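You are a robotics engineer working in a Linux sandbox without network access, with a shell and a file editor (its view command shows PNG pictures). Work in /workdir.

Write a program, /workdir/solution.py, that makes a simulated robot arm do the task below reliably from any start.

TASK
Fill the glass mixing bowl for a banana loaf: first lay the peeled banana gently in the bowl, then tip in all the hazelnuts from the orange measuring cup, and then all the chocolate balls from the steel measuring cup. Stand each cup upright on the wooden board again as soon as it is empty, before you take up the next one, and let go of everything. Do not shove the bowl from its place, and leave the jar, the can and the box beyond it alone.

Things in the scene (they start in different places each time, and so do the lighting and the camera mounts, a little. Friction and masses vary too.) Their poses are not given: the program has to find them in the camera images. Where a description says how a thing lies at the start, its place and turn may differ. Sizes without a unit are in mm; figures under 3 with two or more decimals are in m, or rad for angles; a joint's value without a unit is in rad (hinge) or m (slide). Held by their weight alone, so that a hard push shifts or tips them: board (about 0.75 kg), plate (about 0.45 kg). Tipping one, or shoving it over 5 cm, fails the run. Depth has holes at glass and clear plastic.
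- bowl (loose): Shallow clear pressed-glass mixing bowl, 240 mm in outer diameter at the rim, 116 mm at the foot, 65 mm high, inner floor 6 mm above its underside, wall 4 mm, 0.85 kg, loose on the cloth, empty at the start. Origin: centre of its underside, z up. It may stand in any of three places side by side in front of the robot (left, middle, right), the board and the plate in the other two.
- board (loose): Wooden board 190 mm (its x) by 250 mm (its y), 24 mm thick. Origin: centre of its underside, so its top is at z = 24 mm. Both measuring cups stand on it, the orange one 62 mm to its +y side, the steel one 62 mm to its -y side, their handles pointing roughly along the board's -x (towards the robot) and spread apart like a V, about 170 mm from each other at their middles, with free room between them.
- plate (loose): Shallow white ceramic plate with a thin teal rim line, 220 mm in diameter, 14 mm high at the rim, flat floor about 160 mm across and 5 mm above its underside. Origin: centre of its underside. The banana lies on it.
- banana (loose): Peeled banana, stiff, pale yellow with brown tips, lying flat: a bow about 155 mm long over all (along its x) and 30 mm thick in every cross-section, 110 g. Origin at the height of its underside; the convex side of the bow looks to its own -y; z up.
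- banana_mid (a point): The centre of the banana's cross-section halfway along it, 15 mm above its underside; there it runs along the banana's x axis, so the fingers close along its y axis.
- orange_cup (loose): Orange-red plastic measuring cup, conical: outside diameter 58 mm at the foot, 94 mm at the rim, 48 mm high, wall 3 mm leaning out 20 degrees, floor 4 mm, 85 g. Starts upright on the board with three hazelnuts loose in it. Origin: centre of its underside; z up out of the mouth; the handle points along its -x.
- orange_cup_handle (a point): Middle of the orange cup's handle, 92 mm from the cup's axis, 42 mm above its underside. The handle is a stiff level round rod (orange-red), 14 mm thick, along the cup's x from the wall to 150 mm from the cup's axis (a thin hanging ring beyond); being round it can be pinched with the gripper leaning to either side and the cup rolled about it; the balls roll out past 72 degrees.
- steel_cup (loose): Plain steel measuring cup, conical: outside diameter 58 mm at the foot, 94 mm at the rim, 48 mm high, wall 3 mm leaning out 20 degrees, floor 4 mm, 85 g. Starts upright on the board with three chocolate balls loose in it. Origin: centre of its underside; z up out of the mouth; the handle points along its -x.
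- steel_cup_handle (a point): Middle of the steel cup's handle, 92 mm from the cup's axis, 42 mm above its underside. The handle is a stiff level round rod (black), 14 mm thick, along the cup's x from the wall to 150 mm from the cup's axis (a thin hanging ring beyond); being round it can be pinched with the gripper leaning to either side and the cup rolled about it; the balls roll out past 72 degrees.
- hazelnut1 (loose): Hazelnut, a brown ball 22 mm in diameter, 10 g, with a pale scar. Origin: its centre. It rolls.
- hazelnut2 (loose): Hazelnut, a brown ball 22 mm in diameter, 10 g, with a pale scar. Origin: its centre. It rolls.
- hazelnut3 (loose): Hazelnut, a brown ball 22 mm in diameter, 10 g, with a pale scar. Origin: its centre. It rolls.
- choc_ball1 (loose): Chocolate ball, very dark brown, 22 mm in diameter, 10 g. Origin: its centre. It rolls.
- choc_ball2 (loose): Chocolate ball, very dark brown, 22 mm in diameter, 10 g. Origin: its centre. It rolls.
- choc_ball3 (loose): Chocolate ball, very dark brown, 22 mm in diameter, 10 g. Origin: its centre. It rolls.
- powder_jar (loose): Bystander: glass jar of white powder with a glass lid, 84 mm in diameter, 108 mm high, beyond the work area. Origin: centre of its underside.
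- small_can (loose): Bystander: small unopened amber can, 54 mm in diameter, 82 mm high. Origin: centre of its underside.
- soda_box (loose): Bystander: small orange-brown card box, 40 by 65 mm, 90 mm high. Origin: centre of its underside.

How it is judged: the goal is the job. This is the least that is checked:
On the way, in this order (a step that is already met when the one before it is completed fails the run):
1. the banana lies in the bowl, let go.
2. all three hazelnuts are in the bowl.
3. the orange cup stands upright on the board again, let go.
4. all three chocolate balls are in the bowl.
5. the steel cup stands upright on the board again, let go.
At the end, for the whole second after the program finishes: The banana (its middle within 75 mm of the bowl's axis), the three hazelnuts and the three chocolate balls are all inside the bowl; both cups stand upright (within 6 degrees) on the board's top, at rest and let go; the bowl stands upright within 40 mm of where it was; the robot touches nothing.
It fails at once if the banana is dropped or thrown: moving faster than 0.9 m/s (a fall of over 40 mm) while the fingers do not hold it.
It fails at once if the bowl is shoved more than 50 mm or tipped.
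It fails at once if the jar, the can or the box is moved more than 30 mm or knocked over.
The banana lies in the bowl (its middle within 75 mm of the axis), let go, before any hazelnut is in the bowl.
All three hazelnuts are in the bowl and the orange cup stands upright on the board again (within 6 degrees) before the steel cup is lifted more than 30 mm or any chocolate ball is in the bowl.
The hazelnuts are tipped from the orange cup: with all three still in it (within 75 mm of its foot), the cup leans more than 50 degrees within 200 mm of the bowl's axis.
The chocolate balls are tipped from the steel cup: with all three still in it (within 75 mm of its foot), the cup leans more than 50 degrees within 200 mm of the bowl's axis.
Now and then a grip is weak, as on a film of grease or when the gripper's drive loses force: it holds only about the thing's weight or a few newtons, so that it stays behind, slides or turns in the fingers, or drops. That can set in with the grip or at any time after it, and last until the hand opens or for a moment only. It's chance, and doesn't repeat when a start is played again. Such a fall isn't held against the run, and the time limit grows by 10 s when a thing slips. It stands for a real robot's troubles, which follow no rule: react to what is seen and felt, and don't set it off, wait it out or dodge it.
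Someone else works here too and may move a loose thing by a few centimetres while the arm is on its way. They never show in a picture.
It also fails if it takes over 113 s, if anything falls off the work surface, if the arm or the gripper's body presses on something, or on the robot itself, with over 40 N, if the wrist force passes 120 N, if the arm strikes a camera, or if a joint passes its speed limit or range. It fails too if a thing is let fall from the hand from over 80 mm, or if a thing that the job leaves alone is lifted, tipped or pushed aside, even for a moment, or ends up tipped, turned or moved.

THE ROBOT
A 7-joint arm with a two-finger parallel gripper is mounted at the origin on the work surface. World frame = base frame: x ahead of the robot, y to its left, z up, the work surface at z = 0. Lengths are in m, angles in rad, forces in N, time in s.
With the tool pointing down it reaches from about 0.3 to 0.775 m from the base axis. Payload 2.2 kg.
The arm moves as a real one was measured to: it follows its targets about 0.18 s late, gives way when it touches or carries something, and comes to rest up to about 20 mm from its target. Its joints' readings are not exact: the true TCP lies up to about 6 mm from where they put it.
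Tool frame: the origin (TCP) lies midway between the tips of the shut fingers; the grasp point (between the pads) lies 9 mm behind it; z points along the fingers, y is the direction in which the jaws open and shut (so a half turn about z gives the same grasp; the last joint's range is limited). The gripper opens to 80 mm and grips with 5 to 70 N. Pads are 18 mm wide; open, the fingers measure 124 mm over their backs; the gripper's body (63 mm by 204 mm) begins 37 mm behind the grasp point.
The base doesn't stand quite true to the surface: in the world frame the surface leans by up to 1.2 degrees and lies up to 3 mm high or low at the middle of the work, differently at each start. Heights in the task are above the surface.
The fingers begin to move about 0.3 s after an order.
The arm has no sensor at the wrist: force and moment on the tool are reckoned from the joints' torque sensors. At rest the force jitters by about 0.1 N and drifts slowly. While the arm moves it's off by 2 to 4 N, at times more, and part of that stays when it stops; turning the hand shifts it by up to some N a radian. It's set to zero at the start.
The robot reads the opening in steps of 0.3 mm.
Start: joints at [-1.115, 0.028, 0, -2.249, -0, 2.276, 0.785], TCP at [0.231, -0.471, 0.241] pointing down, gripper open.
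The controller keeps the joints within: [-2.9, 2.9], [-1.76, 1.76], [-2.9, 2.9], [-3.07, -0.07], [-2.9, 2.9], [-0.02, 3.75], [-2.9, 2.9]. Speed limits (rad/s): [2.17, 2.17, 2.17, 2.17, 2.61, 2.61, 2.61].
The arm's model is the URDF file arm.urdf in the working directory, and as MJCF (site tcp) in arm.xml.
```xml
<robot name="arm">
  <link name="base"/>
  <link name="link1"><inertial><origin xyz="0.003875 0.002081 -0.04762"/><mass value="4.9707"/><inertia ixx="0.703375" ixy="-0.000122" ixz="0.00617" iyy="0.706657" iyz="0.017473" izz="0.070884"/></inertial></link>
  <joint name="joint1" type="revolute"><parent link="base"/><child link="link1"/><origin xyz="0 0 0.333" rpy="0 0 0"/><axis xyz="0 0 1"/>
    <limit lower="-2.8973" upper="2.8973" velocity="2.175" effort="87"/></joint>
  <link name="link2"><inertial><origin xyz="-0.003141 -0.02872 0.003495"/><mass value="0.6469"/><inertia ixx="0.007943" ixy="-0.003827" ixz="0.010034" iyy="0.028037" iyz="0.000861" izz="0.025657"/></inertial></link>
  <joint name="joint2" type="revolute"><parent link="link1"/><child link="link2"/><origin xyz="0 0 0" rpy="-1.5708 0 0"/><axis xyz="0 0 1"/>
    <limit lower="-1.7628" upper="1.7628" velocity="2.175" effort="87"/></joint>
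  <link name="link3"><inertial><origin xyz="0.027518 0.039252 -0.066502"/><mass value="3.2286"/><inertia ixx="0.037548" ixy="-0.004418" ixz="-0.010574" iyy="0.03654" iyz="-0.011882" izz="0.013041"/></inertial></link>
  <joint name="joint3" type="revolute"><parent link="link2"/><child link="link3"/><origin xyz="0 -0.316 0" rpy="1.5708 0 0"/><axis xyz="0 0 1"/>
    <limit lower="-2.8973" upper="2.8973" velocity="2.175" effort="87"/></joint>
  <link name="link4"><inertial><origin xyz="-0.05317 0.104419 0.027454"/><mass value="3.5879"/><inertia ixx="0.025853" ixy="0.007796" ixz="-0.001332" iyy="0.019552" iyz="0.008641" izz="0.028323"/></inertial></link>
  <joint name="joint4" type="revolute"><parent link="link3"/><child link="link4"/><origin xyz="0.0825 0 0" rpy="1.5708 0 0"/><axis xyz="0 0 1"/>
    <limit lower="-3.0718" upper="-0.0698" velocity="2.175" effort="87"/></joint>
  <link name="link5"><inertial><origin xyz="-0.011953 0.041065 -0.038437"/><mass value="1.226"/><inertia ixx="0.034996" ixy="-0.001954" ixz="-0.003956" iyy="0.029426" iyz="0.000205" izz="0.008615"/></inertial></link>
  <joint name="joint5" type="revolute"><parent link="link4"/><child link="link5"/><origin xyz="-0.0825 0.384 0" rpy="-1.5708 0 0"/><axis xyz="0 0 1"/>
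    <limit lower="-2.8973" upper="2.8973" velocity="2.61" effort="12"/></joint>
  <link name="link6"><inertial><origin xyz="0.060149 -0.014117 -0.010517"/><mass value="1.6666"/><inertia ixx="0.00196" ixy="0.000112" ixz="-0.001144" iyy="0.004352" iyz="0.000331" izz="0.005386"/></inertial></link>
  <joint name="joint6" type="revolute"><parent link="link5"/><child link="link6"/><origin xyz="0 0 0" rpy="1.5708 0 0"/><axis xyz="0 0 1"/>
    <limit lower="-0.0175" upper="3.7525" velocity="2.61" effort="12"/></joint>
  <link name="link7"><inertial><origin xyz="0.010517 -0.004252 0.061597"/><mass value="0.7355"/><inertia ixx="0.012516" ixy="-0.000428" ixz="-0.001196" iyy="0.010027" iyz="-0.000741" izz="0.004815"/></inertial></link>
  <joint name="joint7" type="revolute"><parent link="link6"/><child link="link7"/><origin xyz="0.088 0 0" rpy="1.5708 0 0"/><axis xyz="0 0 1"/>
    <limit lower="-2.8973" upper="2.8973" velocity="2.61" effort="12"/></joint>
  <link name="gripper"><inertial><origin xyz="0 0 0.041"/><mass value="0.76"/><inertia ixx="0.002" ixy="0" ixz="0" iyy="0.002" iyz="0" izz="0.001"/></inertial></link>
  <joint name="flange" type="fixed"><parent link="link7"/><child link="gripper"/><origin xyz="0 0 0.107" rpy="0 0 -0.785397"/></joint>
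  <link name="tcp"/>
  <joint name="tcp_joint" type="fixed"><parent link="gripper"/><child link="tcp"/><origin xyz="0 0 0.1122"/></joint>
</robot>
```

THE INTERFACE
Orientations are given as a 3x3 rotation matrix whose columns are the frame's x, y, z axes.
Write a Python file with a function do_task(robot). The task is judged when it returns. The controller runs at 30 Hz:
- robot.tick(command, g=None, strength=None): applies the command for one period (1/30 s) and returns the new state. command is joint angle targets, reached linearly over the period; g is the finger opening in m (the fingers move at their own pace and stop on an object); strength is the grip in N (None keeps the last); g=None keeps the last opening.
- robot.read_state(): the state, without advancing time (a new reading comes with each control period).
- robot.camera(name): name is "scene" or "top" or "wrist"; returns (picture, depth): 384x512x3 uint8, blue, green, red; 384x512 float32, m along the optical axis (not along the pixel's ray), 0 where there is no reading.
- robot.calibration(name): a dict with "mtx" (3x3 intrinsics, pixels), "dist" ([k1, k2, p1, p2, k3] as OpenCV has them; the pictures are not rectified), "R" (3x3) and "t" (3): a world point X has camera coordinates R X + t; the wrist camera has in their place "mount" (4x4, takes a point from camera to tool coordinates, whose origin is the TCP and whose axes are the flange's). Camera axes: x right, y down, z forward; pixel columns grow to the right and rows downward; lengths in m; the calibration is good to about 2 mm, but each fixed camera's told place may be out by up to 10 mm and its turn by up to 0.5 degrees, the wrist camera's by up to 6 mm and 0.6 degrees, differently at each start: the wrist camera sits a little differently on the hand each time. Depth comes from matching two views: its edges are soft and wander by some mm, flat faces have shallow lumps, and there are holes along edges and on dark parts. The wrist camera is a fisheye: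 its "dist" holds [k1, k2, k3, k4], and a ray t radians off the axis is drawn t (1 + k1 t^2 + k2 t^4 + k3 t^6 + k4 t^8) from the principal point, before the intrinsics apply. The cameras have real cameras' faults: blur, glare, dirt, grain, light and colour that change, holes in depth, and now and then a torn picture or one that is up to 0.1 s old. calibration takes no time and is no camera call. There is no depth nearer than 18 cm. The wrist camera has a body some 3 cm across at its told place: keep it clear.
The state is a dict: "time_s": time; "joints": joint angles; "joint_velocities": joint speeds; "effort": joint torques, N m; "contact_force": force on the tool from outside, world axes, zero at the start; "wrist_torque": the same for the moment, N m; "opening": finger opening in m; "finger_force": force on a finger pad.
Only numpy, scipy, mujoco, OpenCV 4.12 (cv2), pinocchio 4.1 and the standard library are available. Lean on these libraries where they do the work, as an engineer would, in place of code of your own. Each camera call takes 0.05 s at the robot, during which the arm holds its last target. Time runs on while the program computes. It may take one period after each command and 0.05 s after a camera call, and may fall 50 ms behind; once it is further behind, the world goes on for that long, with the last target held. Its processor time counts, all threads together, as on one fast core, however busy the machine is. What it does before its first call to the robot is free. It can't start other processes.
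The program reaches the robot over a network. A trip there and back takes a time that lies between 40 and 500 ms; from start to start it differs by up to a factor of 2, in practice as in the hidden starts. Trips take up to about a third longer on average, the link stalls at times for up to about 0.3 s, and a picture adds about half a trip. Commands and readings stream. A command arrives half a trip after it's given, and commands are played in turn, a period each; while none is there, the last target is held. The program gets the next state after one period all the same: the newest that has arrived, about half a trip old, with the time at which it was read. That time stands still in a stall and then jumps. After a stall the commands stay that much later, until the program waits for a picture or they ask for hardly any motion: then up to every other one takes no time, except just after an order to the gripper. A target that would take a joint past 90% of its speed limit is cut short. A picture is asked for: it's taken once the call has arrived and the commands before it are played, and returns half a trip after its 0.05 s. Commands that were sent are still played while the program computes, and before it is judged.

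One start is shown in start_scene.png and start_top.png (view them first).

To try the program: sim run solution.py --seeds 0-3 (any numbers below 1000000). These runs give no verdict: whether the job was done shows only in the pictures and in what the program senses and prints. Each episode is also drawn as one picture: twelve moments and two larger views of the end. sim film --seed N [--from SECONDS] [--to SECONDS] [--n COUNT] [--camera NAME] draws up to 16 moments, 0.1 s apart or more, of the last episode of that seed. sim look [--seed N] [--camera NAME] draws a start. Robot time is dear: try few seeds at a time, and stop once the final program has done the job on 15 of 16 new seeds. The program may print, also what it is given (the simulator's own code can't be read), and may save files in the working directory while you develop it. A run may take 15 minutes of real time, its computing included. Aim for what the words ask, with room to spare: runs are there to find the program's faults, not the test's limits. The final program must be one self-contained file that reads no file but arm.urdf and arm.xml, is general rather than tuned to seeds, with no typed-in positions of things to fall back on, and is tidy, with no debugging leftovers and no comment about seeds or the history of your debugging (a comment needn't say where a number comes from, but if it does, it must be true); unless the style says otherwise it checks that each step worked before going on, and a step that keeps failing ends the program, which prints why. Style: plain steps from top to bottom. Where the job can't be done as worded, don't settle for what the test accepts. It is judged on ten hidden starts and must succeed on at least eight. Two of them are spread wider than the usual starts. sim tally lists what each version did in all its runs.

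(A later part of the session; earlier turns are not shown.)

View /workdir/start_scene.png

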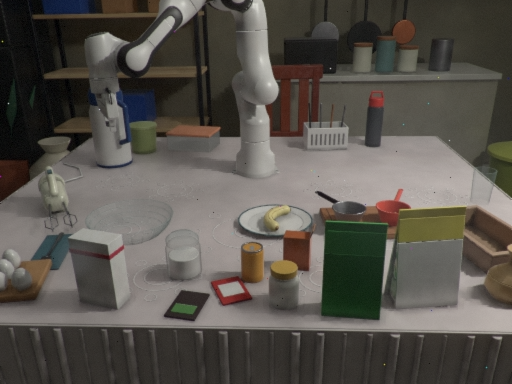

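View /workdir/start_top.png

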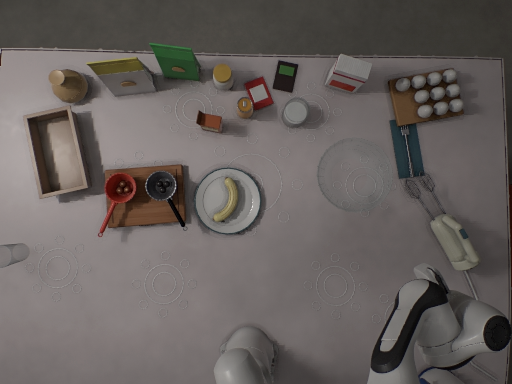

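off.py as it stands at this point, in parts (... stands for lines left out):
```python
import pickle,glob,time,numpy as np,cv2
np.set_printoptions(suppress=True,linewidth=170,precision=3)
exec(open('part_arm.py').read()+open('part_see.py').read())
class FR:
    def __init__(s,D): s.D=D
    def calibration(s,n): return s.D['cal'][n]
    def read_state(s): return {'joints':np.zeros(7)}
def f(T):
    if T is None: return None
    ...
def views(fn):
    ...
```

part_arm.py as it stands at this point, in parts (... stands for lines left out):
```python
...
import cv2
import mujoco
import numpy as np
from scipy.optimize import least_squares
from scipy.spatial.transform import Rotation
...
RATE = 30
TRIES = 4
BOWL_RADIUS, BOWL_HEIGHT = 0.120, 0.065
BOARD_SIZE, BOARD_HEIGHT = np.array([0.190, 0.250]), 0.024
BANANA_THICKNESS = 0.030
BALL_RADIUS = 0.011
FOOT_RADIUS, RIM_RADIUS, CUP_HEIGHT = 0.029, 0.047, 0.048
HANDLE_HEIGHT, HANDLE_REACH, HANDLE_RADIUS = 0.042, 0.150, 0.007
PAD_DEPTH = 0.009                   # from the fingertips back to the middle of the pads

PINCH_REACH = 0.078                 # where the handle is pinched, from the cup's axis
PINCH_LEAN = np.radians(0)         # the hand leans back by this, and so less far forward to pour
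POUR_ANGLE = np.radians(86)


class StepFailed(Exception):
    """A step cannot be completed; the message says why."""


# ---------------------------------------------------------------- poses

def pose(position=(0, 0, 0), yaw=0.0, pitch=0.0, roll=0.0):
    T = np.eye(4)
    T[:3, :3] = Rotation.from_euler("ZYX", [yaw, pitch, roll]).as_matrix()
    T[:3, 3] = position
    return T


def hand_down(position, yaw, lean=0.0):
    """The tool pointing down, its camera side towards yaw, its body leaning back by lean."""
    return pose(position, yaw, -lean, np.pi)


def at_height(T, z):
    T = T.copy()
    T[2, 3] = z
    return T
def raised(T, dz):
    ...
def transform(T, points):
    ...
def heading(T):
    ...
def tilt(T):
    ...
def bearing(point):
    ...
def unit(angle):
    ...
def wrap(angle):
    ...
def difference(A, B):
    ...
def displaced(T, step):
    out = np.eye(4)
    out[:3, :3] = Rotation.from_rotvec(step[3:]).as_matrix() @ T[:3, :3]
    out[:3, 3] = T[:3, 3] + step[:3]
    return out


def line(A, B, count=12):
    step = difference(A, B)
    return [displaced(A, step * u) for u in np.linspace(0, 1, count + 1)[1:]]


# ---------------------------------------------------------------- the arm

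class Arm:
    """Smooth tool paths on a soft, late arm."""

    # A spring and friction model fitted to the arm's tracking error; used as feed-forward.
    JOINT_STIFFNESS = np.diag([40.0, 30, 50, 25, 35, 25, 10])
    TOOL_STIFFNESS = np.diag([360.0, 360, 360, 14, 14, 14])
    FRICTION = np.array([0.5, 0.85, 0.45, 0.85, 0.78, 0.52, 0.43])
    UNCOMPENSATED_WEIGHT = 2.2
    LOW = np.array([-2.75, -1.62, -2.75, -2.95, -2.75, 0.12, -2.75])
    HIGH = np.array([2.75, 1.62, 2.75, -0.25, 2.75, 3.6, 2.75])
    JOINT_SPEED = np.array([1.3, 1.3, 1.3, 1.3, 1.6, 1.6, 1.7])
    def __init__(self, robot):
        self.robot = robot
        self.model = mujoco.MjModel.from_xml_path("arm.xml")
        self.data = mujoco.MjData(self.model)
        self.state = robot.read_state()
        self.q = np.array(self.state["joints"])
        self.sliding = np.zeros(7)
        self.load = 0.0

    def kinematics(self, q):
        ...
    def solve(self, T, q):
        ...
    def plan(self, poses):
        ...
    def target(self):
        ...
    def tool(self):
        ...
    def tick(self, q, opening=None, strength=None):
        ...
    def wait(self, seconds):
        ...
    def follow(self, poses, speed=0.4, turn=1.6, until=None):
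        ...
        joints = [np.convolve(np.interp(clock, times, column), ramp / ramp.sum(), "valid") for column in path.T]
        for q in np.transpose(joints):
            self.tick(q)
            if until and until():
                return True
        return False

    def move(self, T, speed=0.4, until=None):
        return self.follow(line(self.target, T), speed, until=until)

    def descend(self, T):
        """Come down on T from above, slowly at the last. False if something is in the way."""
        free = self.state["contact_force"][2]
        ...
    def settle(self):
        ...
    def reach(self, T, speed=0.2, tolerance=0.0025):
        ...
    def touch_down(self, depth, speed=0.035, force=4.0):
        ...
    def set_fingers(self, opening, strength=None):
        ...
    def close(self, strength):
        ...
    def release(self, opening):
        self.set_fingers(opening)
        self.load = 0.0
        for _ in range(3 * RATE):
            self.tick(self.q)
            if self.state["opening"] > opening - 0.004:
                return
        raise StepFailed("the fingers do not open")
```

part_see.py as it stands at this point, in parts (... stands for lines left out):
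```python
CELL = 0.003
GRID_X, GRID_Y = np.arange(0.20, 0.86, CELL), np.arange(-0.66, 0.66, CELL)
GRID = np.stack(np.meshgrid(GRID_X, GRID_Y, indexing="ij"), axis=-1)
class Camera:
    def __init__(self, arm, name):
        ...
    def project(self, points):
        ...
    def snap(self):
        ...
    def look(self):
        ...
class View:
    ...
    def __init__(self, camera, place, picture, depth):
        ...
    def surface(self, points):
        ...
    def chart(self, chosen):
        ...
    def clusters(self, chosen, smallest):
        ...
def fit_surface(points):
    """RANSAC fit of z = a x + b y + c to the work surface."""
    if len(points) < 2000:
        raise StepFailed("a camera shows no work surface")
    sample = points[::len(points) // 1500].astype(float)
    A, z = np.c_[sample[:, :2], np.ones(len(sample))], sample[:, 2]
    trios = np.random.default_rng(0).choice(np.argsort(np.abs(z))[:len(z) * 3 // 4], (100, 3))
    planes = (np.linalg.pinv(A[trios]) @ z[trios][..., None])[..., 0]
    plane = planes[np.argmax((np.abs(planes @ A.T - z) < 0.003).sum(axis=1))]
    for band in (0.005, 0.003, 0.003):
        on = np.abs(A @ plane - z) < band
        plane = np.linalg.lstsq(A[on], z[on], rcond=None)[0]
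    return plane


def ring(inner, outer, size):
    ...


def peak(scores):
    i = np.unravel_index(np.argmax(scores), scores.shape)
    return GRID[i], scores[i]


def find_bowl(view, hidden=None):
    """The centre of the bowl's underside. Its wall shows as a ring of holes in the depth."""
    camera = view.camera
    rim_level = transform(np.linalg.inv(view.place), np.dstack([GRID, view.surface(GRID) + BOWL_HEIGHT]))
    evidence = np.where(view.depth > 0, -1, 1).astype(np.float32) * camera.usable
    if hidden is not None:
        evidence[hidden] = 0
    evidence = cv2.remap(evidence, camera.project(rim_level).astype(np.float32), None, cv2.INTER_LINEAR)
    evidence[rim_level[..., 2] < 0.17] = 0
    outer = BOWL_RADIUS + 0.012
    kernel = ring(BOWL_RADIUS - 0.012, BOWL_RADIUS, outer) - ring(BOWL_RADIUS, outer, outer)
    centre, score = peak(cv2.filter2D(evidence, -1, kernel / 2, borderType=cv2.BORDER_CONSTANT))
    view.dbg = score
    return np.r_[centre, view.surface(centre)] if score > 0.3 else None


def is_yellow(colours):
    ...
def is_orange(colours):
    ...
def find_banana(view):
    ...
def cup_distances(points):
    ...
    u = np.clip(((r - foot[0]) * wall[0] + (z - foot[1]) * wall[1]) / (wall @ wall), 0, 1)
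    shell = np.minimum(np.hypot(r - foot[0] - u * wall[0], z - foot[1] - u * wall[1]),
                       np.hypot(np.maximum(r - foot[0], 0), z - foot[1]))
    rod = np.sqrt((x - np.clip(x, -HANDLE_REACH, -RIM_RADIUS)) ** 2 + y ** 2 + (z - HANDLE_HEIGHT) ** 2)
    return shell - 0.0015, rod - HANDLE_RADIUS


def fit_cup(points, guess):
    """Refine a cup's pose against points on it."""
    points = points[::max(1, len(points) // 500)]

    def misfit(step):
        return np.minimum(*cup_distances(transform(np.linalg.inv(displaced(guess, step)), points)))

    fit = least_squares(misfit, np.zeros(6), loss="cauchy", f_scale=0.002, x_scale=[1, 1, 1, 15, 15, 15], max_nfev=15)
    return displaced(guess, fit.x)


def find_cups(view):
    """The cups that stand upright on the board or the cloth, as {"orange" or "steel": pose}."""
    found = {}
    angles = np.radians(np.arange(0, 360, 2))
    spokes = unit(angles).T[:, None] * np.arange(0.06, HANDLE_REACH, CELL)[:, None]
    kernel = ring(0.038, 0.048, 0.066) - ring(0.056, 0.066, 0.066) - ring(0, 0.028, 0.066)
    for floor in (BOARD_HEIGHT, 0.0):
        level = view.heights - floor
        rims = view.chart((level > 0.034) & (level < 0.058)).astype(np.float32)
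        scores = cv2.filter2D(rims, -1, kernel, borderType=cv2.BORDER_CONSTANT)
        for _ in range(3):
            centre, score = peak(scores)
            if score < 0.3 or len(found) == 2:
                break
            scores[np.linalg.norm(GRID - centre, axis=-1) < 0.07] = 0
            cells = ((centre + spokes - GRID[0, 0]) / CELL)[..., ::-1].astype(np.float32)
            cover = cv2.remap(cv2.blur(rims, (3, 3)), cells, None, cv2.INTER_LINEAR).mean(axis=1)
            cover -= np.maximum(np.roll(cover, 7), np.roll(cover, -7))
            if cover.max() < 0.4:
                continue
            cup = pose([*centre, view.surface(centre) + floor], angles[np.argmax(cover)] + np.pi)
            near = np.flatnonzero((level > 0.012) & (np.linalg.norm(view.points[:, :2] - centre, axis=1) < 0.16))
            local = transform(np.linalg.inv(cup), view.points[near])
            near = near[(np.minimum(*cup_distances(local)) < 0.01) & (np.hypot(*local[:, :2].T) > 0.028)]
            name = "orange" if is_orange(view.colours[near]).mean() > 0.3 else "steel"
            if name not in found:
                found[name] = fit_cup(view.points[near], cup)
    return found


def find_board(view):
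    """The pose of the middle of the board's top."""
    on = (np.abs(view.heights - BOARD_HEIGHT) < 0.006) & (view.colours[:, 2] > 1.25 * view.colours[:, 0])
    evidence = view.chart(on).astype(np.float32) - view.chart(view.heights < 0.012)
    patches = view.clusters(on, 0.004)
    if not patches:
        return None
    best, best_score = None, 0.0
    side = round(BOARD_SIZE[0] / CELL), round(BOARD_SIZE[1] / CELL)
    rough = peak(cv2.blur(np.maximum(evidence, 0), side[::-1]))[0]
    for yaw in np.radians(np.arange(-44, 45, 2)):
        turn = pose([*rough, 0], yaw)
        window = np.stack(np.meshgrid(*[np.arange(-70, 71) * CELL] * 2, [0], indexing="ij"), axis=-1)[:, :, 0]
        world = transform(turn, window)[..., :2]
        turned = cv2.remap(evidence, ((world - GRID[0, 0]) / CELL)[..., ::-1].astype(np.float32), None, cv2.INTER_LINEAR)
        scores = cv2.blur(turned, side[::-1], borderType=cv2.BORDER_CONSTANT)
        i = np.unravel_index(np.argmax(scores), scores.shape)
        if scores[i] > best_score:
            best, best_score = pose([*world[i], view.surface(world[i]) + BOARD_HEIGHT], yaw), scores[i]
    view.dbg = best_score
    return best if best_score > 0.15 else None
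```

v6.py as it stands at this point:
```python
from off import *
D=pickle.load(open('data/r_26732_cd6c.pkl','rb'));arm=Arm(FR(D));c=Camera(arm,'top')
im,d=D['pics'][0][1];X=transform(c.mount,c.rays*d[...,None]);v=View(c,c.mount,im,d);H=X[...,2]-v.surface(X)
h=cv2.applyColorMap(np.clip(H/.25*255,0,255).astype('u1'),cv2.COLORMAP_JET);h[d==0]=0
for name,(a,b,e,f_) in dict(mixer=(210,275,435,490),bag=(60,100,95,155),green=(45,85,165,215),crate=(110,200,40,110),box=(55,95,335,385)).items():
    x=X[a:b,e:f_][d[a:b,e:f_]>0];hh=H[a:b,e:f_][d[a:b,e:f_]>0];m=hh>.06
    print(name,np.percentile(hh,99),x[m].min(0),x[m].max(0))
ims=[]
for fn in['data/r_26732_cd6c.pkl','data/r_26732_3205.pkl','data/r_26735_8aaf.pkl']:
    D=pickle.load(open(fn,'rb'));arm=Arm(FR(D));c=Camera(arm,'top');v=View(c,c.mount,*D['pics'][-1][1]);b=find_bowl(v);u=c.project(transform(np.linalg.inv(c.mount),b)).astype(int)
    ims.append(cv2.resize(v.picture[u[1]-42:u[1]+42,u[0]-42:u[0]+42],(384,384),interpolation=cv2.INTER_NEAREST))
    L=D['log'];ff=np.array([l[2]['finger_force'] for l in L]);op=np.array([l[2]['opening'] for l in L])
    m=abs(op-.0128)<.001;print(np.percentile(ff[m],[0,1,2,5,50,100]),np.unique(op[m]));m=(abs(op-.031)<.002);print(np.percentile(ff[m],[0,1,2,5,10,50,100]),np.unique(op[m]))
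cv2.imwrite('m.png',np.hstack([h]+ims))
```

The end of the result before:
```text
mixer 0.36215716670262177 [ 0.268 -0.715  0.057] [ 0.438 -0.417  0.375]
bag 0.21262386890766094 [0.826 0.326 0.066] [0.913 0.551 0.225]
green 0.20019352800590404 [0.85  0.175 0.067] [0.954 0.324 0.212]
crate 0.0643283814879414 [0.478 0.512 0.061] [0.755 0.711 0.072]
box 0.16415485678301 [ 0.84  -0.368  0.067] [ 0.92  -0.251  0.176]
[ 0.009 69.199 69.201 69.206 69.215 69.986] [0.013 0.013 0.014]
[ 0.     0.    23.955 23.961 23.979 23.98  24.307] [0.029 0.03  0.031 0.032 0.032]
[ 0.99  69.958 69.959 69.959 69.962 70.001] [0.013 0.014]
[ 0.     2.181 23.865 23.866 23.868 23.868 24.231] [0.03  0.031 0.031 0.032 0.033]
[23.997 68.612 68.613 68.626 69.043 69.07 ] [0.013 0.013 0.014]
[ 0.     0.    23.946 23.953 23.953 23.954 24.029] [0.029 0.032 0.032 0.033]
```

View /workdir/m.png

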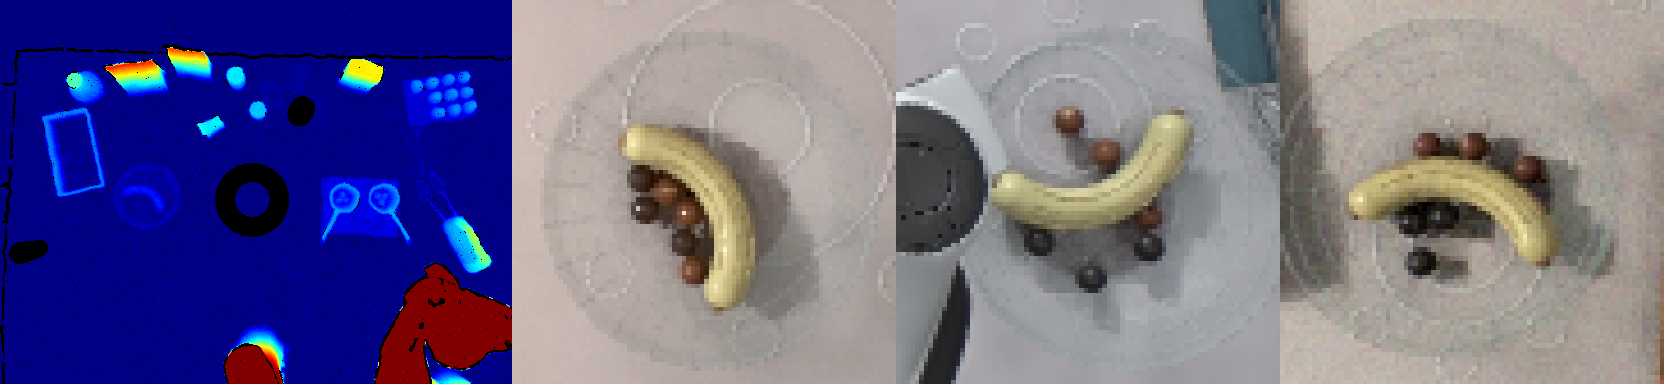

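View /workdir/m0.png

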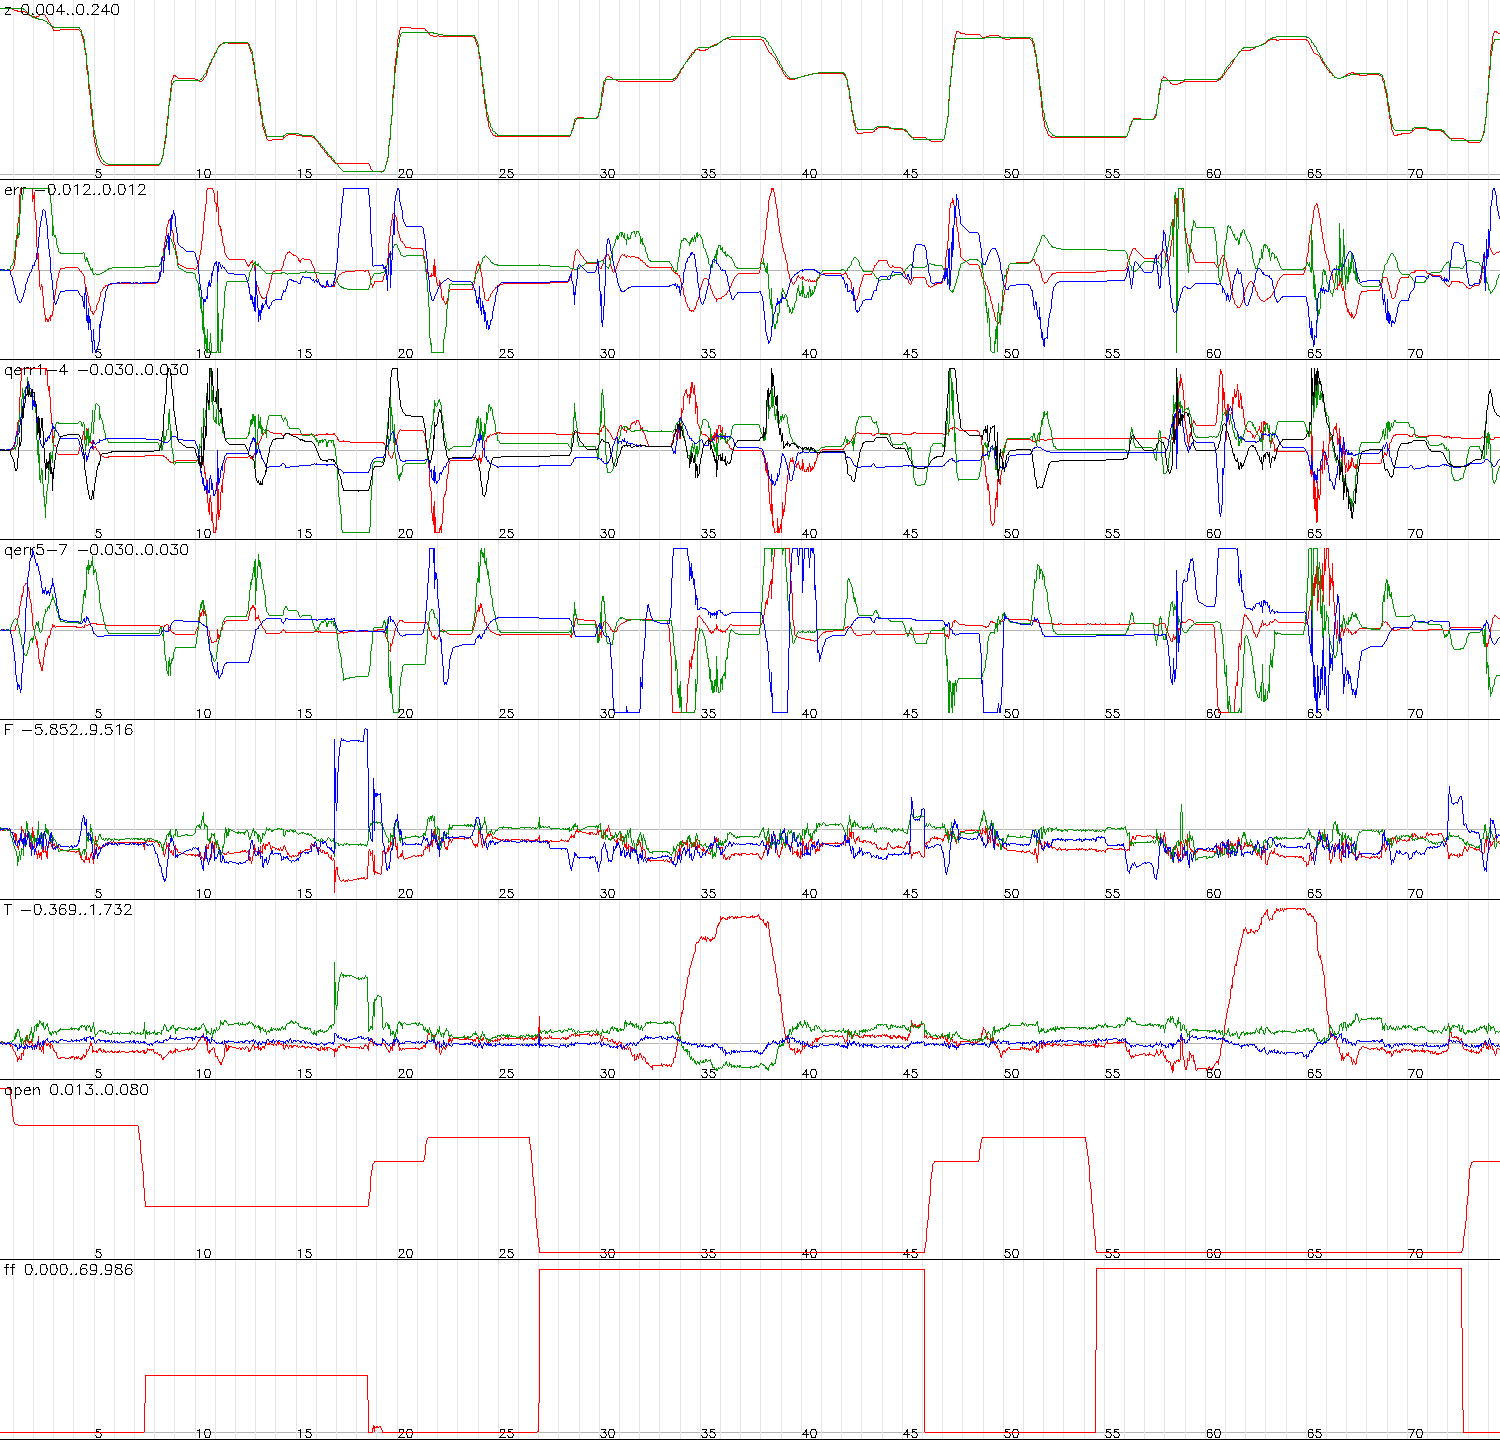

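```bash
cd /workdir; python3 - <<'E'
s=open('part_arm.py').read()
s=s.replace('''PINCH_REACH = 0.078                 # where the handle is pinched, from the cup's axis
PINCH_LEAN = np.radians(0)         # the hand leans back by this, and so less far forward to pour
POUR_ANGLE = np.radians(86)
''','''PINCH_REACH = 0.078                 # where the handle is pinched, from the cup's axis
POUR_ANGLE = np.radians(86)
POUR_HEIGHT = 0.072                 # of the lip, while the balls roll out
CARRY_HEIGHT = 0.095                # of a cup's foot, clear of the other cup and of the bowl
LOOK_HEIGHT = 0.195                 # of the TCP, for the wrist camera to get depth
''')
s=s.replace('''def hand_down(position, yaw, lean=0.0):
    """The tool pointing down, its camera side towards yaw, its body leaning back by lean."""
    return pose(position, yaw, -lean, np.pi)
''','''def hand_down(position, yaw):
    """The tool pointing down, with its camera side towards yaw."""
    return pose(position, yaw, 0, np.pi)
''')
s=s.replace('''def line(A, B, count=12):
    step = difference(A, B)
    return [displaced(A, step * u) for u in np.linspace(0, 1, count + 1)[1:]]
''','''def line(A, B):
    """Closely spaced poses on the straight way from A to B."""
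    step = difference(A, B)
    count = 1 + int(max(np.linalg.norm(step[:3]) / 0.03, np.linalg.norm(step[3:]) / 0.15))
    return [displaced(A, step * (i + 1) / count) for i in range(count)]


def route(*corners):
    return [T for A, B in zip(corners, corners[1:]) for T in line(A, B)]


def gap(A, B):
    """The horizontal distance between two poses."""
    return np.linalg.norm(A[:2, 3] - B[:2, 3])
''')
a=s.index("    def move(self")
s=s[:a]+'''    def move(self, *corners, speed=0.45, until=None):
        return self.follow(route(self.target, *corners), speed, until=until)

    def travel(self, T, speed=0.55):
        """Go to T, rising first if the hand is low. Joint 7 turns whichever way its range allows."""
        start = at_height(self.target, max(self.target[2, 3], min(T[2, 3], 0.16)))
        if self.plan(route(self.target, start, T)) is not None:
            return self.move(start, T, speed=speed)
        middle = (start[:3, 3] + T[:3, 3]) / 2
        self.move(start, hand_down([*(0.5 * unit(bearing(middle))), middle[2]], bearing(middle)), T, speed=speed)

    def descend(self, T, until=lambda: False):
        """Come down on T from above, slowly at the last. False if something is in the way."""
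        free = self.state["contact_force"][2]
        blocked = lambda: self.state["contact_force"][2] - free > 8 or until()
        over = at_height(T, np.clip(self.target[2, 3], T[2, 3] + 0.02, T[2, 3] + 0.07))
        path = route(self.target, over, raised(T, 0.015))
        if self.follow(path + [T], np.array([0.22] * len(path) + [0.05]), until=blocked):
            return False
        self.settle()
        return not blocked()

    def settle(self):
        """Wait until the readings show the arm at rest near its target."""
        self.wait(0.25)
        for _ in range(RATE):
            off = np.linalg.norm(self.tool[:3, 3] - self.target[:3, 3])
            if np.abs(self.state["joint_velocities"]).max() < 0.025 and off < 0.012:
                return
            self.tick(self.q)

    def touch_down(self, depth):
        """Sink by up to depth until something pushes back, then stop pressing on it."""
        free = self.state["contact_force"][2]
        self.move(raised(self.target, -depth), speed=0.03, until=lambda: self.state["contact_force"][2] - free > 3.5)
        self.settle()
        pressed = self.tool[2, 3] - self.target[2, 3]
        if pressed > 0.003:
            self.move(raised(self.target, pressed - 0.001), speed=0.1)

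    def set_fingers(self, opening, strength=None):
        self.tick(self.q, opening, strength)

    def grip(self, width, strength, weight):
        """Shut the fingers on a thing of that width. True if they have it firmly."""
        self.width, self.strength = width, strength
        self.set_fingers(0.0, strength)
        touching = 0
        for _ in range(2 * RATE):
            self.tick(self.q)
            touching += self.state["opening"] < width + 0.003 or self.state["finger_force"] > 0.8 * strength
            if touching > 8:
                break
        self.load = weight
        return not self.weak()

    def lost(self):
        return abs(self.state["opening"] - self.width) > 0.2 * self.width + 0.001

    def weak(self):
        return self.lost() or self.state["finger_force"] < 0.5 * self.strength

    def release(self, opening):
        self.set_fingers(opening, 20)
        self.load = 0.0
        for _ in range(3 * RATE):
            self.tick(self.q)
            if self.state["opening"] > opening - 0.006:
                return
        raise StepFailed("the fingers do not open")


HAND_BOXES = np.array([  # centre and half size in the tool frame: gripper body, wrist, camera
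    [[0, 0, -0.081], [0.032, 0.102, 0.035]],
    [[0, 0, -0.200], [0.060, 0.060, 0.085]],
    [[0.065, -0.023, -0.100], [0.025, 0.025, 0.025]]])


def clearance(poses, points):
    """How near the hand (but for its fingers) comes to the points; a few stray ones don't count."""
    nearest = np.inf
    for T in poses:
        local = transform(np.linalg.inv(T), points)
        outside = np.abs(local[:, None] - HAND_BOXES[:, 0]) - HAND_BOXES[:, 1]
        distances = np.linalg.norm(np.maximum(outside, 0), axis=2).min(axis=1)
        nearest = min(nearest, np.partition(np.r_[distances, 1, 1, 1], 2)[2])
    return nearest

'''
s=s.replace("        self.load = 0.0\n\n    def kinematics","        self.load = self.width = self.strength = 0.0\n\n    def kinematics")
s=s.replace("FRICTION = np.array([0.5, 0.85, 0.45, 0.85, 0.78, 0.52, 0.43])","FRICTION = np.array([0.5, 0.8, 0.45, 0.8, 0.78, 0.52, 0.43])").replace("WEIGHT = 2.2","WEIGHT = 2.6")
open('part_arm.py','w').write(s)

s=open('part_see.py').read()
s=s.replace("    view.dbg = score\n","").replace("    view.dbg = best_score\n","")
s=s.replace("def find_bowl(view, hidden=None):","def find_bowl(view):").replace("""    if hidden is not None:
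        evidence[hidden] = 0
""","").replace("The centre of the bowl's underside.","The pose of the bowl's underside.").replace("return np.r_[centre, view.surface(centre)] if score > 0.3","return pose([*centre, view.surface(centre)]) if score > 0.25")
a=s.index("def fit_cup");b=s.index("def find_board")
s=s[:a]+'''def fit_cup(points, guess):
    """Refine a cup's pose against points on it."""
    points = points[::max(1, len(points) // 400)]

    def misfit(step):
        return np.minimum(*cup_distances(transform(np.linalg.inv(displaced(guess, step)), points)))

    fit = least_squares(misfit, np.zeros(6), loss="cauchy", f_scale=0.002, x_scale=[1, 1, 1, 15, 15, 15], max_nfev=15)
    return displaced(guess, fit.x)


def find_cups(view):
    """The cups that stand upright on the board or the cloth, as {"orange" or "steel": pose}."""
    found = {}
    angles = np.radians(np.arange(0, 360, 2))
    spokes = unit(angles).T[:, None] * np.arange(0.06, HANDLE_REACH, CELL)[:, None]
    kernel = ring(0.038, 0.048, 0.066) - ring(0.056, 0.066, 0.066) - ring(0, 0.028, 0.066)
    for floor in (BOARD_HEIGHT, 0.0):
        level = view.heights - floor
        rims = view.chart((level > 0.034) & (level < 0.058)).astype(np.float32)
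        scores = cv2.filter2D(rims, -1, kernel, borderType=cv2.BORDER_CONSTANT)
        for _ in range(3):
            centre, score = peak(scores)
            if score < 0.3 or len(found) == 2:
                break
            scores[np.linalg.norm(GRID - centre, axis=-1) < 0.07] = 0
            cover = sample(cv2.blur(rims, (3, 3)), centre + spokes).mean(axis=1)
            cover -= np.maximum(np.roll(cover, 7), np.roll(cover, -7))
            if cover.max() < 0.35:
                continue
            cup = pose([*centre, view.surface(centre) + floor], angles[np.argmax(cover)] + np.pi)
            near = np.flatnonzero((level > 0.012) & (np.linalg.norm(view.points[:, :2] - centre, axis=1) < 0.16))
            local = transform(np.linalg.inv(cup), view.points[near])
            near = near[(np.minimum(*cup_distances(local)) < 0.01) & (np.hypot(*local[:, :2].T) > 0.028)]
            name = "orange" if is_orange(view.colours[near]).mean() > 0.3 else "steel"
            if name not in found:
                found[name] = fit_cup(view.points[near], cup)
    return found


def find_fallen_cup(view, name, other):
    """The pose of a cup that may lie any way up, searched for away from the other cup."""
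    chosen = (view.heights > 0.012) & (view.heights < 0.17) & ~is_yellow(view.colours)
    chosen &= is_orange(view.colours) == (name == "orange")
    chosen &= np.minimum(*cup_distances(transform(np.linalg.inv(other), view.points))) > 0.008
    high = chosen & (view.heights > BOARD_HEIGHT + 0.008)
    density = cv2.filter2D(view.chart(high).astype(np.float32), -1, ring(0, 0.048, 0.05))
    turns = Rotation.random(2500, random_state=0).as_matrix()
    best, best_score = None, 0.0
    for _ in range(3):
        centre, share = peak(density)
        if share < 0.15:
            break
        density[np.linalg.norm(GRID - centre, axis=-1) < 0.08] = 0
        distance = np.linalg.norm(view.points[:, :2] - centre, axis=1)
        body = view.points[high & (distance < 0.055)]
        points = view.points[(distance < 0.17) & chosen & (np.abs(view.heights - BOARD_HEIGHT) > 0.005)]
        middle = np.r_[centre, np.percentile(body[:, 2], 97) - 0.035]
        few = points[::max(1, len(points) // 120)]
        shell, rod = np.abs(cup_distances((few - middle) @ turns + [0, 0, 0.028]))
        rough = (np.exp(-shell / 0.008) + 2 * np.exp(-rod / 0.012)).sum(axis=1)
        for turn in turns[np.argsort(-rough)[:6]]:
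            cup = np.r_[np.c_[turn, middle - 0.028 * turn[:, 2]], [[0, 0, 0, 1]]]
            cup = fit_cup(points, fit_cup(points, cup))
            local = transform(np.linalg.inv(cup), points)
            on_shell, on_rod = np.abs(cup_distances(local)) < 0.003
            handle_seen = np.unique(np.rint(local[on_rod & ~on_shell, 0] / 0.005)).size * 0.005
            shell_seen = np.unique(np.rint(local[on_shell] / 0.008), axis=0).shape[0]
            explained = on_shell[np.linalg.norm(local - [0, 0, 0.028], axis=1) < 0.06].sum() / max(1, len(body))
            if handle_seen > 0.04 and explained > 0.5 and handle_seen * shell_seen > best_score:
                best, best_score = cup, handle_seen * shell_seen
    return best


def find_grip(camera, picture, grip):
    """Where a held cup really is, from the outline of its rim in the wrist picture.

    Between the pads the handle can only droop and slide. Takes and returns the tool's pose in the
    cup's frame.
    """
    pads = pose([0, 0, -PAD_DEPTH])
    droops = np.radians(np.arange(-12, 52, 2.0))
    slides, sideways = np.meshgrid(np.arange(-0.024, 0.07, 0.002), np.arange(-0.008, 0.009, 0.002))
    shifts = np.c_[slides.ravel(), sideways.ravel(), np.zeros(slides.size)]
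    circle = unit(np.linspace(0, 2 * np.pi, 36, endpoint=False)).T
    rims = np.array([np.c_[circle * (RIM_RADIUS + side), np.full(36, CUP_HEIGHT)] for side in (-0.0015, 0.0015)])
    points = (rims[:, None] + shifts[:, None]).astype(np.float32)
    shades = np.log(cv2.GaussianBlur(picture, (0, 0), 1.5).astype(np.float32) + 6)
    best, best_score = grip, 0.0
    for droop in droops:
        turned = grip @ pads @ pose(pitch=droop) @ np.linalg.inv(pads)
        pixels = camera.project(transform(np.linalg.inv(turned @ camera.mount).astype(np.float32), points))
        inner, outer = (cv2.remap(shades, side.astype(np.float32), None, cv2.INTER_LINEAR,
                                  borderMode=cv2.BORDER_REPLICATE) for side in pixels)
        scores = np.minimum(np.linalg.norm(inner - outer, axis=2), 0.6).mean(axis=1)
        if scores.max() > best_score:
            best, best_score = pose(-shifts[np.argmax(scores)]) @ turned, scores.max()
    return best


def holds_balls(view, cup):
    """Whether anything stands up from the floor of an upright cup."""
    local = transform(np.linalg.inv(cup), view.points)
    heights = local[np.hypot(local[:, 0], local[:, 1]) < 0.024, 2]
    return len(heights) == 0 or np.mean(heights > 0.016) > 0.07


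def count_balls(view, bowl):
    """About how many balls show in the bowl, from the dark area there."""
    camera = view.camera
    spots = np.c_[GRID[np.linalg.norm(GRID - bowl[:2, 3], axis=-1) < 0.09]]
    spots = np.c_[spots, view.surface(spots) + 2 * BALL_RADIUS]
    pixels = camera.project(transform(np.linalg.inv(view.place), spots))[None].astype(np.float32)
    green = cv2.remap(view.picture[..., 1], pixels, None, cv2.INTER_LINEAR)[0]
    depth = cv2.remap(view.depth, pixels, None, cv2.INTER_NEAREST)[0]
    in_sight = (depth == 0) | (depth > view.place[2, 3] - 0.12)
    dark = in_sight & (green < 0.5 * np.median(green))
    return dark.sum() * CELL ** 2 / (np.pi * BALL_RADIUS ** 2)


def find_loose_balls(view):
    """The centres of balls that lie free on the cloth, the plate or the board."""
    dark = view.colours[:, 1] < 0.6
    found = []
    for floor in (0.002, BOARD_HEIGHT):
        level = view.heights - floor
        bumps = dark & (level > 0.011) & (level < 0.028)
        scores = (cv2.filter2D(view.chart(bumps).astype(np.float32), -1, ring(0, 0.009, 0.01))
                  - 1.5 * cv2.filter2D(view.chart(level > 0.011).astype(np.float32), -1, ring(0.017, 0.026, 0.027)))
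        for _ in range(4):
            centre, score = peak(scores)
            if score < 0.4:
                break
            scores[np.linalg.norm(GRID - centre, axis=-1) < 0.018] = 0
            cap = view.points[bumps & (np.linalg.norm(view.points[:, :2] - centre, axis=1) < 0.012)]
            z = max(np.percentile(cap[:, 2], 90) - BALL_RADIUS, view.surface(centre) + floor + BALL_RADIUS - 0.002)
            found.append(np.r_[cap[:, :2].mean(axis=0), z])
    return found


'''+s[b:]
s=s.replace('''def find_bowl(view)''','''def sample(chart, spots):
    """The values of a chart on the ground grid at a 2D array of (x, y) spots."""
    return cv2.remap(chart, ((spots - GRID[0, 0]) / CELL)[..., ::-1].astype(np.float32), None, cv2.INTER_LINEAR)


def find_bowl(view)''')
a=s.index("def find_board")
s=s[:a]+'''def find_board(view):
    """The pose of the middle of the board's top."""
    on = (np.abs(view.heights - BOARD_HEIGHT) < 0.006) & (view.colours[:, 2] > 1.25 * view.colours[:, 0])
    top = view.chart(on).astype(np.float32)
    evidence = top - view.chart(view.heights < 0.012)
    size = np.rint(BOARD_SIZE[::-1] / CELL).astype(int)
    rough = peak(cv2.blur(top, size, borderType=cv2.BORDER_CONSTANT))[0]
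    window = np.mgrid[-70:71, -70:71, 0:1].reshape(3, 141, 141).transpose(1, 2, 0) * CELL
    best, best_score = None, 0.25
    for yaw in np.radians(np.arange(-44, 45, 2)):
        spots = transform(pose([*rough, 0], yaw), window)[..., :2]
        scores = cv2.blur(sample(evidence, spots), size, borderType=cv2.BORDER_CONSTANT)
        i = np.unravel_index(np.argmax(scores), scores.shape)
        if scores[i] > best_score:
            best, best_score = pose([*spots[i], view.surface(spots[i]) + BOARD_HEIGHT], yaw), scores[i]
    return best


def find_tall_things(view):
    """Points on the things that stand higher than the cups, leaving out the arm itself."""
    points = transform(view.place, view.camera.rays * view.depth[..., None])
    heights = np.where(view.depth > 0, points[..., 2] - view.surface(points), 0)
    on_arm = cv2.dilate((heights > view.camera.arm.tool[2, 3]).astype(np.uint8), np.ones((13, 13), np.uint8))
    return points[(heights > 0.09) & (on_arm == 0) & (points[..., 0] > GRID_X[0])][::2]

'''
s=s.replace("    sample = points[::len(points) // 1500].astype(float)\n    A, z = np.c_[sample[:, :2], np.ones(len(sample))], sample[:, 2]","    few = points[::len(points) // 1500].astype(float)\n    A, z = np.c_[few[:, :2], np.ones(len(few))], few[:, 2]")
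open('part_see.py','w').write(s)
E
cat > v7.py <<'E'
from off import *
G=hand_down([-PINCH_REACH,0,HANDLE_HEIGHT],0)@pose([0,0,PAD_DEPTH])
for fn in['data/r_26732_cd6c.pkl','data/r_26732_3205.pkl','data/r_26735_8aaf.pkl']:
    D=pickle.load(open(fn,'rb'));arm=Arm(FR(D));c=Camera(arm,'wrist');ct=Camera(arm,'top')
    for i in(8,9,10,11,12,13,16,17,18,19,20,21):
        t=time.process_time();g=find_grip(c,D['pics'][i][1][0],G);d=difference(G,g);print(i,(d[:3]*1e3).round(0),np.degrees(d[4]).round(0),round(time.process_time()-t,2),end=' | ')
    print()
    for i in(0,7,14,15,22,23):
        n,p,s=D['pics'][i];arm.state=s;v=View(c,arm.tool@c.mount,*p) if n=='wrist' else View(ct,ct.mount,*p)
        C=find_cups(v);b=find_bowl(v);print(i,n,{k:(f(x),bool(holds_balls(v,x))) for k,x in C.items()},'loose',np.round(find_loose_balls(v),3).tolist(),b is not None and n=='top' and count_balls(v,b), n=='top' and len(find_tall_things(v)),f(find_board(v)))
        if n=='wrist' and len(C)==2:
            t=time.process_time();print('     fallen',f(find_fallen_cup(v,'orange',C['steel'])),f(find_fallen_cup(v,'steel',C['orange'])),time.process_time()-t)
E
OMP_NUM_THREADS=1 OPENBLAS_NUM_THREADS=1 python3 v7.py
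```

```text
8 [-0. -4.  0.] 2.0 0.11 | 9 [-0.  0.  0.] 2.0 0.1 | 10 [-0. -2.  0.] 2.0 0.1 | 11 [-2. -2.  0.] 2.0 0.1 | 12 [-3.  0.  0.] -4.0 0.1 | 13 [-0. -2.  0.] 2.0 0.1 | 16 [-2.  2.  0.] -2.0 0.1 | 17 [-2.  2.  0.] -2.0 0.1 | 18 [-3.  4.  0.] -4.0 0.1 | 19 [-3.  4.  0.] -4.0 0.1 | 20 [-0.  2.  0.] 2.0 0.1 | 21 [-4.  4.  0.] 0.0 0.1 | 
0 top {'orange': (([492.0, -268.3, 27.3], -26.6, 4.2), True), 'steel': (([492.6, -387.9, 24.6], 31.3, 4.5), True)} loose [[0.575, -0.567, 0.013], [0.52, -0.597, 0.016], [0.549, -0.446, 0.016], [0.493, -0.551, 0.011], [0.478, -0.357, 0.037]] 0.0 1762 ([464.0, -330.0, 23.8], 0.0, 0.0)
7 wrist {'orange': (([489.2, -267.2, 23.6], -27.0, 1.5), True), 'steel': (([490.7, -391.3, 23.4], 29.7, 1.5), True)} loose [[0.546, -0.217, 0.014], [0.72, 0.132, 0.02], [0.45, -0.569, 0.031], [0.447, -0.619, 0.033], [0.596, 0.538, 0.036], [0.516, -0.379, 0.038]] False False ([461.0, -327.0, 22.0], -2.0, 0.0)
     fallen ([491.1, -264.7, 27.1], -26.8, 4.8) ([494.7, -393.6, 28.5], 30.0, 7.5) 1.7618165989999999
14 wrist {'orange': (([488.8, -268.9, 23.4], -26.0, 1.5), False), 'steel': (([490.8, -392.1, 23.3], 29.7, 1.9), True)} loose [[0.546999990940094, -0.21899999678134918, 0.014000000432133675], [0.6380000114440918, 0.5490000247955322, 0.017000000923871994], [0.5519999861717224, -0.23600000143051147, 0.014000000432133675], [0.550000011920929, -0.37599998712539673, 0.014000000432133675], [0.44699999690055847, -0.6200000047683716, 0.03200000151991844], [0.44200000166893005, -0.5740000009536743, 0.03099999949336052], [0.5989999771118164, 0.5379999876022339, 0.03799999877810478], [0.4869999885559082, -0.3869999945163727, 0.03700000047683716]] False False ([460.9, -327.0, 21.9], -2.0, 0.0)
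     fallen ([488.8, -269.0, 23.7], -26.3, 1.7) ([489.7, -389.3, 28.6], 30.7, 4.0) 0.866089155
15 wrist {'steel': (([493.1, -391.5, 22.1], 29.6, 1.0), True), 'orange': (([491.6, -269.2, 21.5], -26.2, 1.5), False)} loose [[0.5429999828338623, -0.515999972820282, 0.017000000923871994], [0.5479999780654907, -0.4410000145435333, 0.012000000104308128], [0.5559999942779541, -0.2199999988079071, 0.009999999776482582], [0.5600000023841858, -0.5609999895095825, 0.017000000923871994], [0.49300000071525574, -0.5450000166893005, 0.035999998450279236], [0.5149999856948853, -0.5889999866485596, 0.035999998450279236]] False False ([464.0, -330.0, 20.4], -2.0, 0.0)
     fallen ([491.6, -269.0, 21.8], -26.1, 1.7) ([495.9, -391.1, 26.0], 29.9, 4.4) 0.8037913740000002
22 wrist {'steel': (([492.2, -391.9, 21.6], 29.3, 0.9), False), 'orange': (([491.1, -270.1, 21.3], -26.5, 1.2), False)} loose [[0.5550000071525574, -0.2199999988079071, 0.009999999776482582], [0.5370000004768372, -0.515999972820282, 0.017000000923871994], [0.5559999942779541, -0.2630000114440918, 0.009999999776482582], [0.5419999957084656, -0.44600000977516174, 0.010999999940395355], [0.49000000953674316, -0.5460000038146973, 0.03500000014901161], [0.5389999747276306, -0.5199999809265137, 0.03500000014901161], [0.5170000195503235, -0.5879999995231628, 0.035999998450279236]] False False ([464.0, -330.0, 20.3], -2.0, 0.0)
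     fallen ([489.9, -273.4, 22.6], -27.3, 2.9) ([492.5, -392.4, 21.9], 29.2, 1.3) 0.8314460830000003
23 top {'orange': (([490.4, -271.3, 27.2], -25.3, 4.2), False), 'steel': (([493.3, -391.5, 25.1], -71.9, 1.7), False)} loose [[0.574, -0.565, 0.013], [0.548, -0.522, 0.012], [0.52, -0.548, 0.012], [0.544, -0.595, 0.012], [0.479, -0.235, 0.038], [0.515, -0.365, 0.038], [0.489, -0.355, 0.036]] 6.510884035577538 1076 ([464.0, -330.0, 23.8], 0.0, 0.0)
8 [-3. -2.  0.] -4.0 0.07 | 9 [-3. -2.  0.] -4.0 0.07 | 10 [-3. -2.  0.] -4.0 0.06 | 11 [-0. -4.  0.] 2.0 0.06 | 12 [-2. -4.  0.] 2.0 0.06 | 13 [-4. -4.  0.] -2.0 0.06 | 16 [-5.  0.  0.] -4.0 0.06 | 17 [-6. -2.  0.] -2.0 0.06 | 18 [-5. -2.  0.] -4.0 0.06 | 19 [-7. -2.  0.] -4.0 0.06 | 20 [-2. -2.  0.] 2.0 0.06 | 21 [-5. -2.  0.] -4.0 0.06 | 
0 top {'orange': (([567.6, 29.2, 25.1], -23.4, 2.4), True), 'steel': (([575.6, -95.8, 26.7], 24.4, 3.0), True)} loose [[0.5669999718666077, -0.5429999828338623, 0.00800000037997961]] 0.0 1689 ([545.0, -33.0, 25.2], 2.0, 0.0)
7 wrist {'orange': (([576.9, 15.3, 28.8], -24.9, 1.0), True)} loose [[0.634, 0.066, 0.017], [0.637, -0.085, 0.018], [0.638, -0.034, 0.017], [0.734, 0.243, 0.011], [0.577, -0.108, 0.043], [0.736, 0.125, 0.034]] False False ([551.0, -48.0, 28.3], 0.0, 0.0)
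14 wrist {'orange': (([578.1, 13.2, 28.5], -25.0, 0.5), False), 'steel': (([579.1, -111.6, 29.3], 24.1, 0.6), True)} loose [[0.527, -0.372, 0.023], [0.632, 0.066, 0.017], [0.505, -0.398, 0.023], [0.613, 0.353, 0.012]] False False ([554.0, -48.0, 28.2], 0.0, 0.0)
     fallen ([578.0, 13.0, 28.7], -25.0, 0.5) ([578.5, -109.8, 34.6], 24.9, 2.7) 0.7925364209999994
15 wrist {'steel': (([578.0, -114.6, 27.8], 24.1, 0.7), True), 'orange': (([576.7, 9.8, 26.3], -25.4, 0.7), False)} loose [[0.527999997138977, -0.37400001287460327, 0.02199999988079071], [0.6380000114440918, -0.16500000655651093, 0.01600000075995922], [0.5009999871253967, -0.4020000100135803, 0.023000000044703484], [0.6359999775886536, -0.009999999776482582, 0.014000000432133675]] False False ([551.0, -54.0, 26.2], 0.0, 0.0)
     fallen ([576.9, 10.0, 26.6], -25.2, 0.6) ([577.3, -111.1, 29.3], 24.4, 3.3) 0.6696340230000004
22 wrist {'steel': (([577.9, -112.8, 27.3], 23.9, 0.8), False), 'orange': (([576.9, 9.6, 26.1], -25.4, 0.4), False)} loose [[0.5270000100135803, -0.37400001287460327, 0.02199999988079071], [0.5040000081062317, -0.4000000059604645, 0.023000000044703484]] False False ([551.0, -54.0, 26.0], 0.0, 0.0)
     fallen ([576.2, 7.5, 26.3], -25.3, 3.3) ([577.9, -112.8, 27.4], 23.7, 0.7) 0.6213901190000009
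23 top {'orange': (([569.7, 28.1, 26.2], -23.6, 1.1), False), 'steel': (([572.6, -95.6, 27.6], -71.4, 3.3), False)} loose [[0.4129999876022339, -0.36800000071525574, 0.017999999225139618], [0.5249999761581421, -0.36000001430511475, 0.014999999664723873], [0.4350000023841858, -0.41100001335144043, 0.017999999225139618], [0.5649999976158142, -0.5429999828338623, 0.008999999612569809]] 5.8006057771508965 1480 ([545.0, -33.0, 25.0], 2.0, 0.0)
8 [ 4. -4.  0.] 0.0 0.07 | 9 [2. 0. 0.] 0.0 0.07 | 10 [ 2. -2.  0.] 0.0 0.07 | 11 [ 4. -2.  0.] 0.0 0.07 | 12 [ 4. -2.  0.] 0.0 0.06 | 13 [ 2. -2.  0.] 0.0 0.06 | 16 [-3. -4.  0.] -4.0 0.06 | 17 [-6. -2.  0.] -2.0 0.07 | 18 [-5.  0.  0.] -6.0 0.06 | 19 [-2.  2.  0.] -2.0 0.06 | 20 [-4.  0.  0.] 0.0 0.06 | 21 [-4. -4.  0.] -2.0 0.06 | 
0 top {'steel': (([552.4, 50.4, 29.5], 22.9, 4.5), True), 'orange': (([549.9, 168.6, 29.7], -25.1, 2.2), True)} loose [[0.58, -0.56, 0.005]] 0.0 1766 ([524.0, 108.0, 28.2], -2.0, 0.0)
7 wrist {'orange': (([538.7, 163.9, 31.2], -26.2, 1.5), True), 'steel': (([536.3, 41.7, 30.4], 22.7, 1.7), True)} loose [[0.531, 0.654, 0.024], [0.598, 0.209, 0.02], [0.596, 0.053, 0.02], [0.46, -0.138, 0.015], [0.536, 0.654, 0.045]] False False ([511.9, 105.0, 29.2], -2.0, 0.0)
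     fallen ([538.7, 163.6, 31.5], -26.4, 1.6) ([535.9, 43.0, 35.6], 23.2, 4.3) 0.7806047140000008
14 wrist {'orange': (([537.5, 162.5, 30.9], -24.0, 1.4), False), 'steel': (([536.6, 42.0, 31.4], 22.8, 2.2), True)} loose [[0.5329999923706055, 0.652999997138977, 0.024000000208616257], [0.5960000157356262, 0.20999999344348907, 0.020999999716877937], [0.5830000042915344, 0.32100000977516174, 0.023000000044703484], [0.6010000109672546, 0.19300000369548798, 0.019999999552965164], [0.5370000004768372, 0.6539999842643738, 0.04699999839067459]] False False ([511.9, 105.0, 29.4], -2.0, 0.0)
     fallen ([537.6, 162.7, 30.9], -24.0, 1.4) ([538.1, 40.4, 37.8], 23.3, 6.6) 0.9282636719999999
15 wrist {'steel': (([541.5, 35.9, 28.2], 22.8, 1.8), True), 'orange': (([543.2, 158.2, 28.1], -24.1, 2.6), False)} loose [[0.6069999933242798, 0.20100000500679016, 0.017000000923871994], [0.5899999737739563, 0.3140000104904175, 0.017999999225139618], [0.7210000157356262, 0.10899999737739563, 0.017999999225139618], [0.593999981880188, -0.019999999552965164, 0.017000000923871994], [0.5139999985694885, 0.13899999856948853, 0.041999999433755875]] False False ([515.1, 96.0, 26.5], -2.0, 0.0)
     fallen ([542.6, 157.9, 28.3], -25.0, 1.5) ([542.9, 33.0, 31.6], 22.0, 4.9) 0.8815480789999999
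22 wrist {'steel': (([542.8, 34.1, 28.1], 24.2, 1.6), False), 'orange': (([542.9, 156.6, 28.0], -24.0, 1.7), False)} loose [[0.5220000147819519, 0.38600000739097595, 0.01600000075995922], [0.6079999804496765, 0.2029999941587448, 0.017000000923871994], [0.5950000286102295, -0.019999999552965164, 0.017000000923871994], [0.5889999866485596, 0.31299999356269836, 0.017999999225139618], [0.5690000057220459, 0.13699999451637268, 0.0430000014603138]] False False ([515.1, 96.1, 26.3], -2.0, 0.0)
     fallen ([541.6, 153.5, 28.3], -24.8, 3.4) ([542.5, 34.5, 28.2], 24.2, 1.7) 0.8384243030000018
23 top {'orange': (([547.5, 167.1, 28.4], -23.8, 2.0), False), 'steel': (([552.7, 43.4, 29.1], -70.9, 1.4), False)} loose [[0.524, 0.404, 0.025], [0.583, -0.558, 0.006], [0.592, 0.33, 0.025], [0.52, 0.142, 0.044]] 9.825515908235193 1534 ([524.0, 108.0, 28.6], 0.0, 0.0)
```

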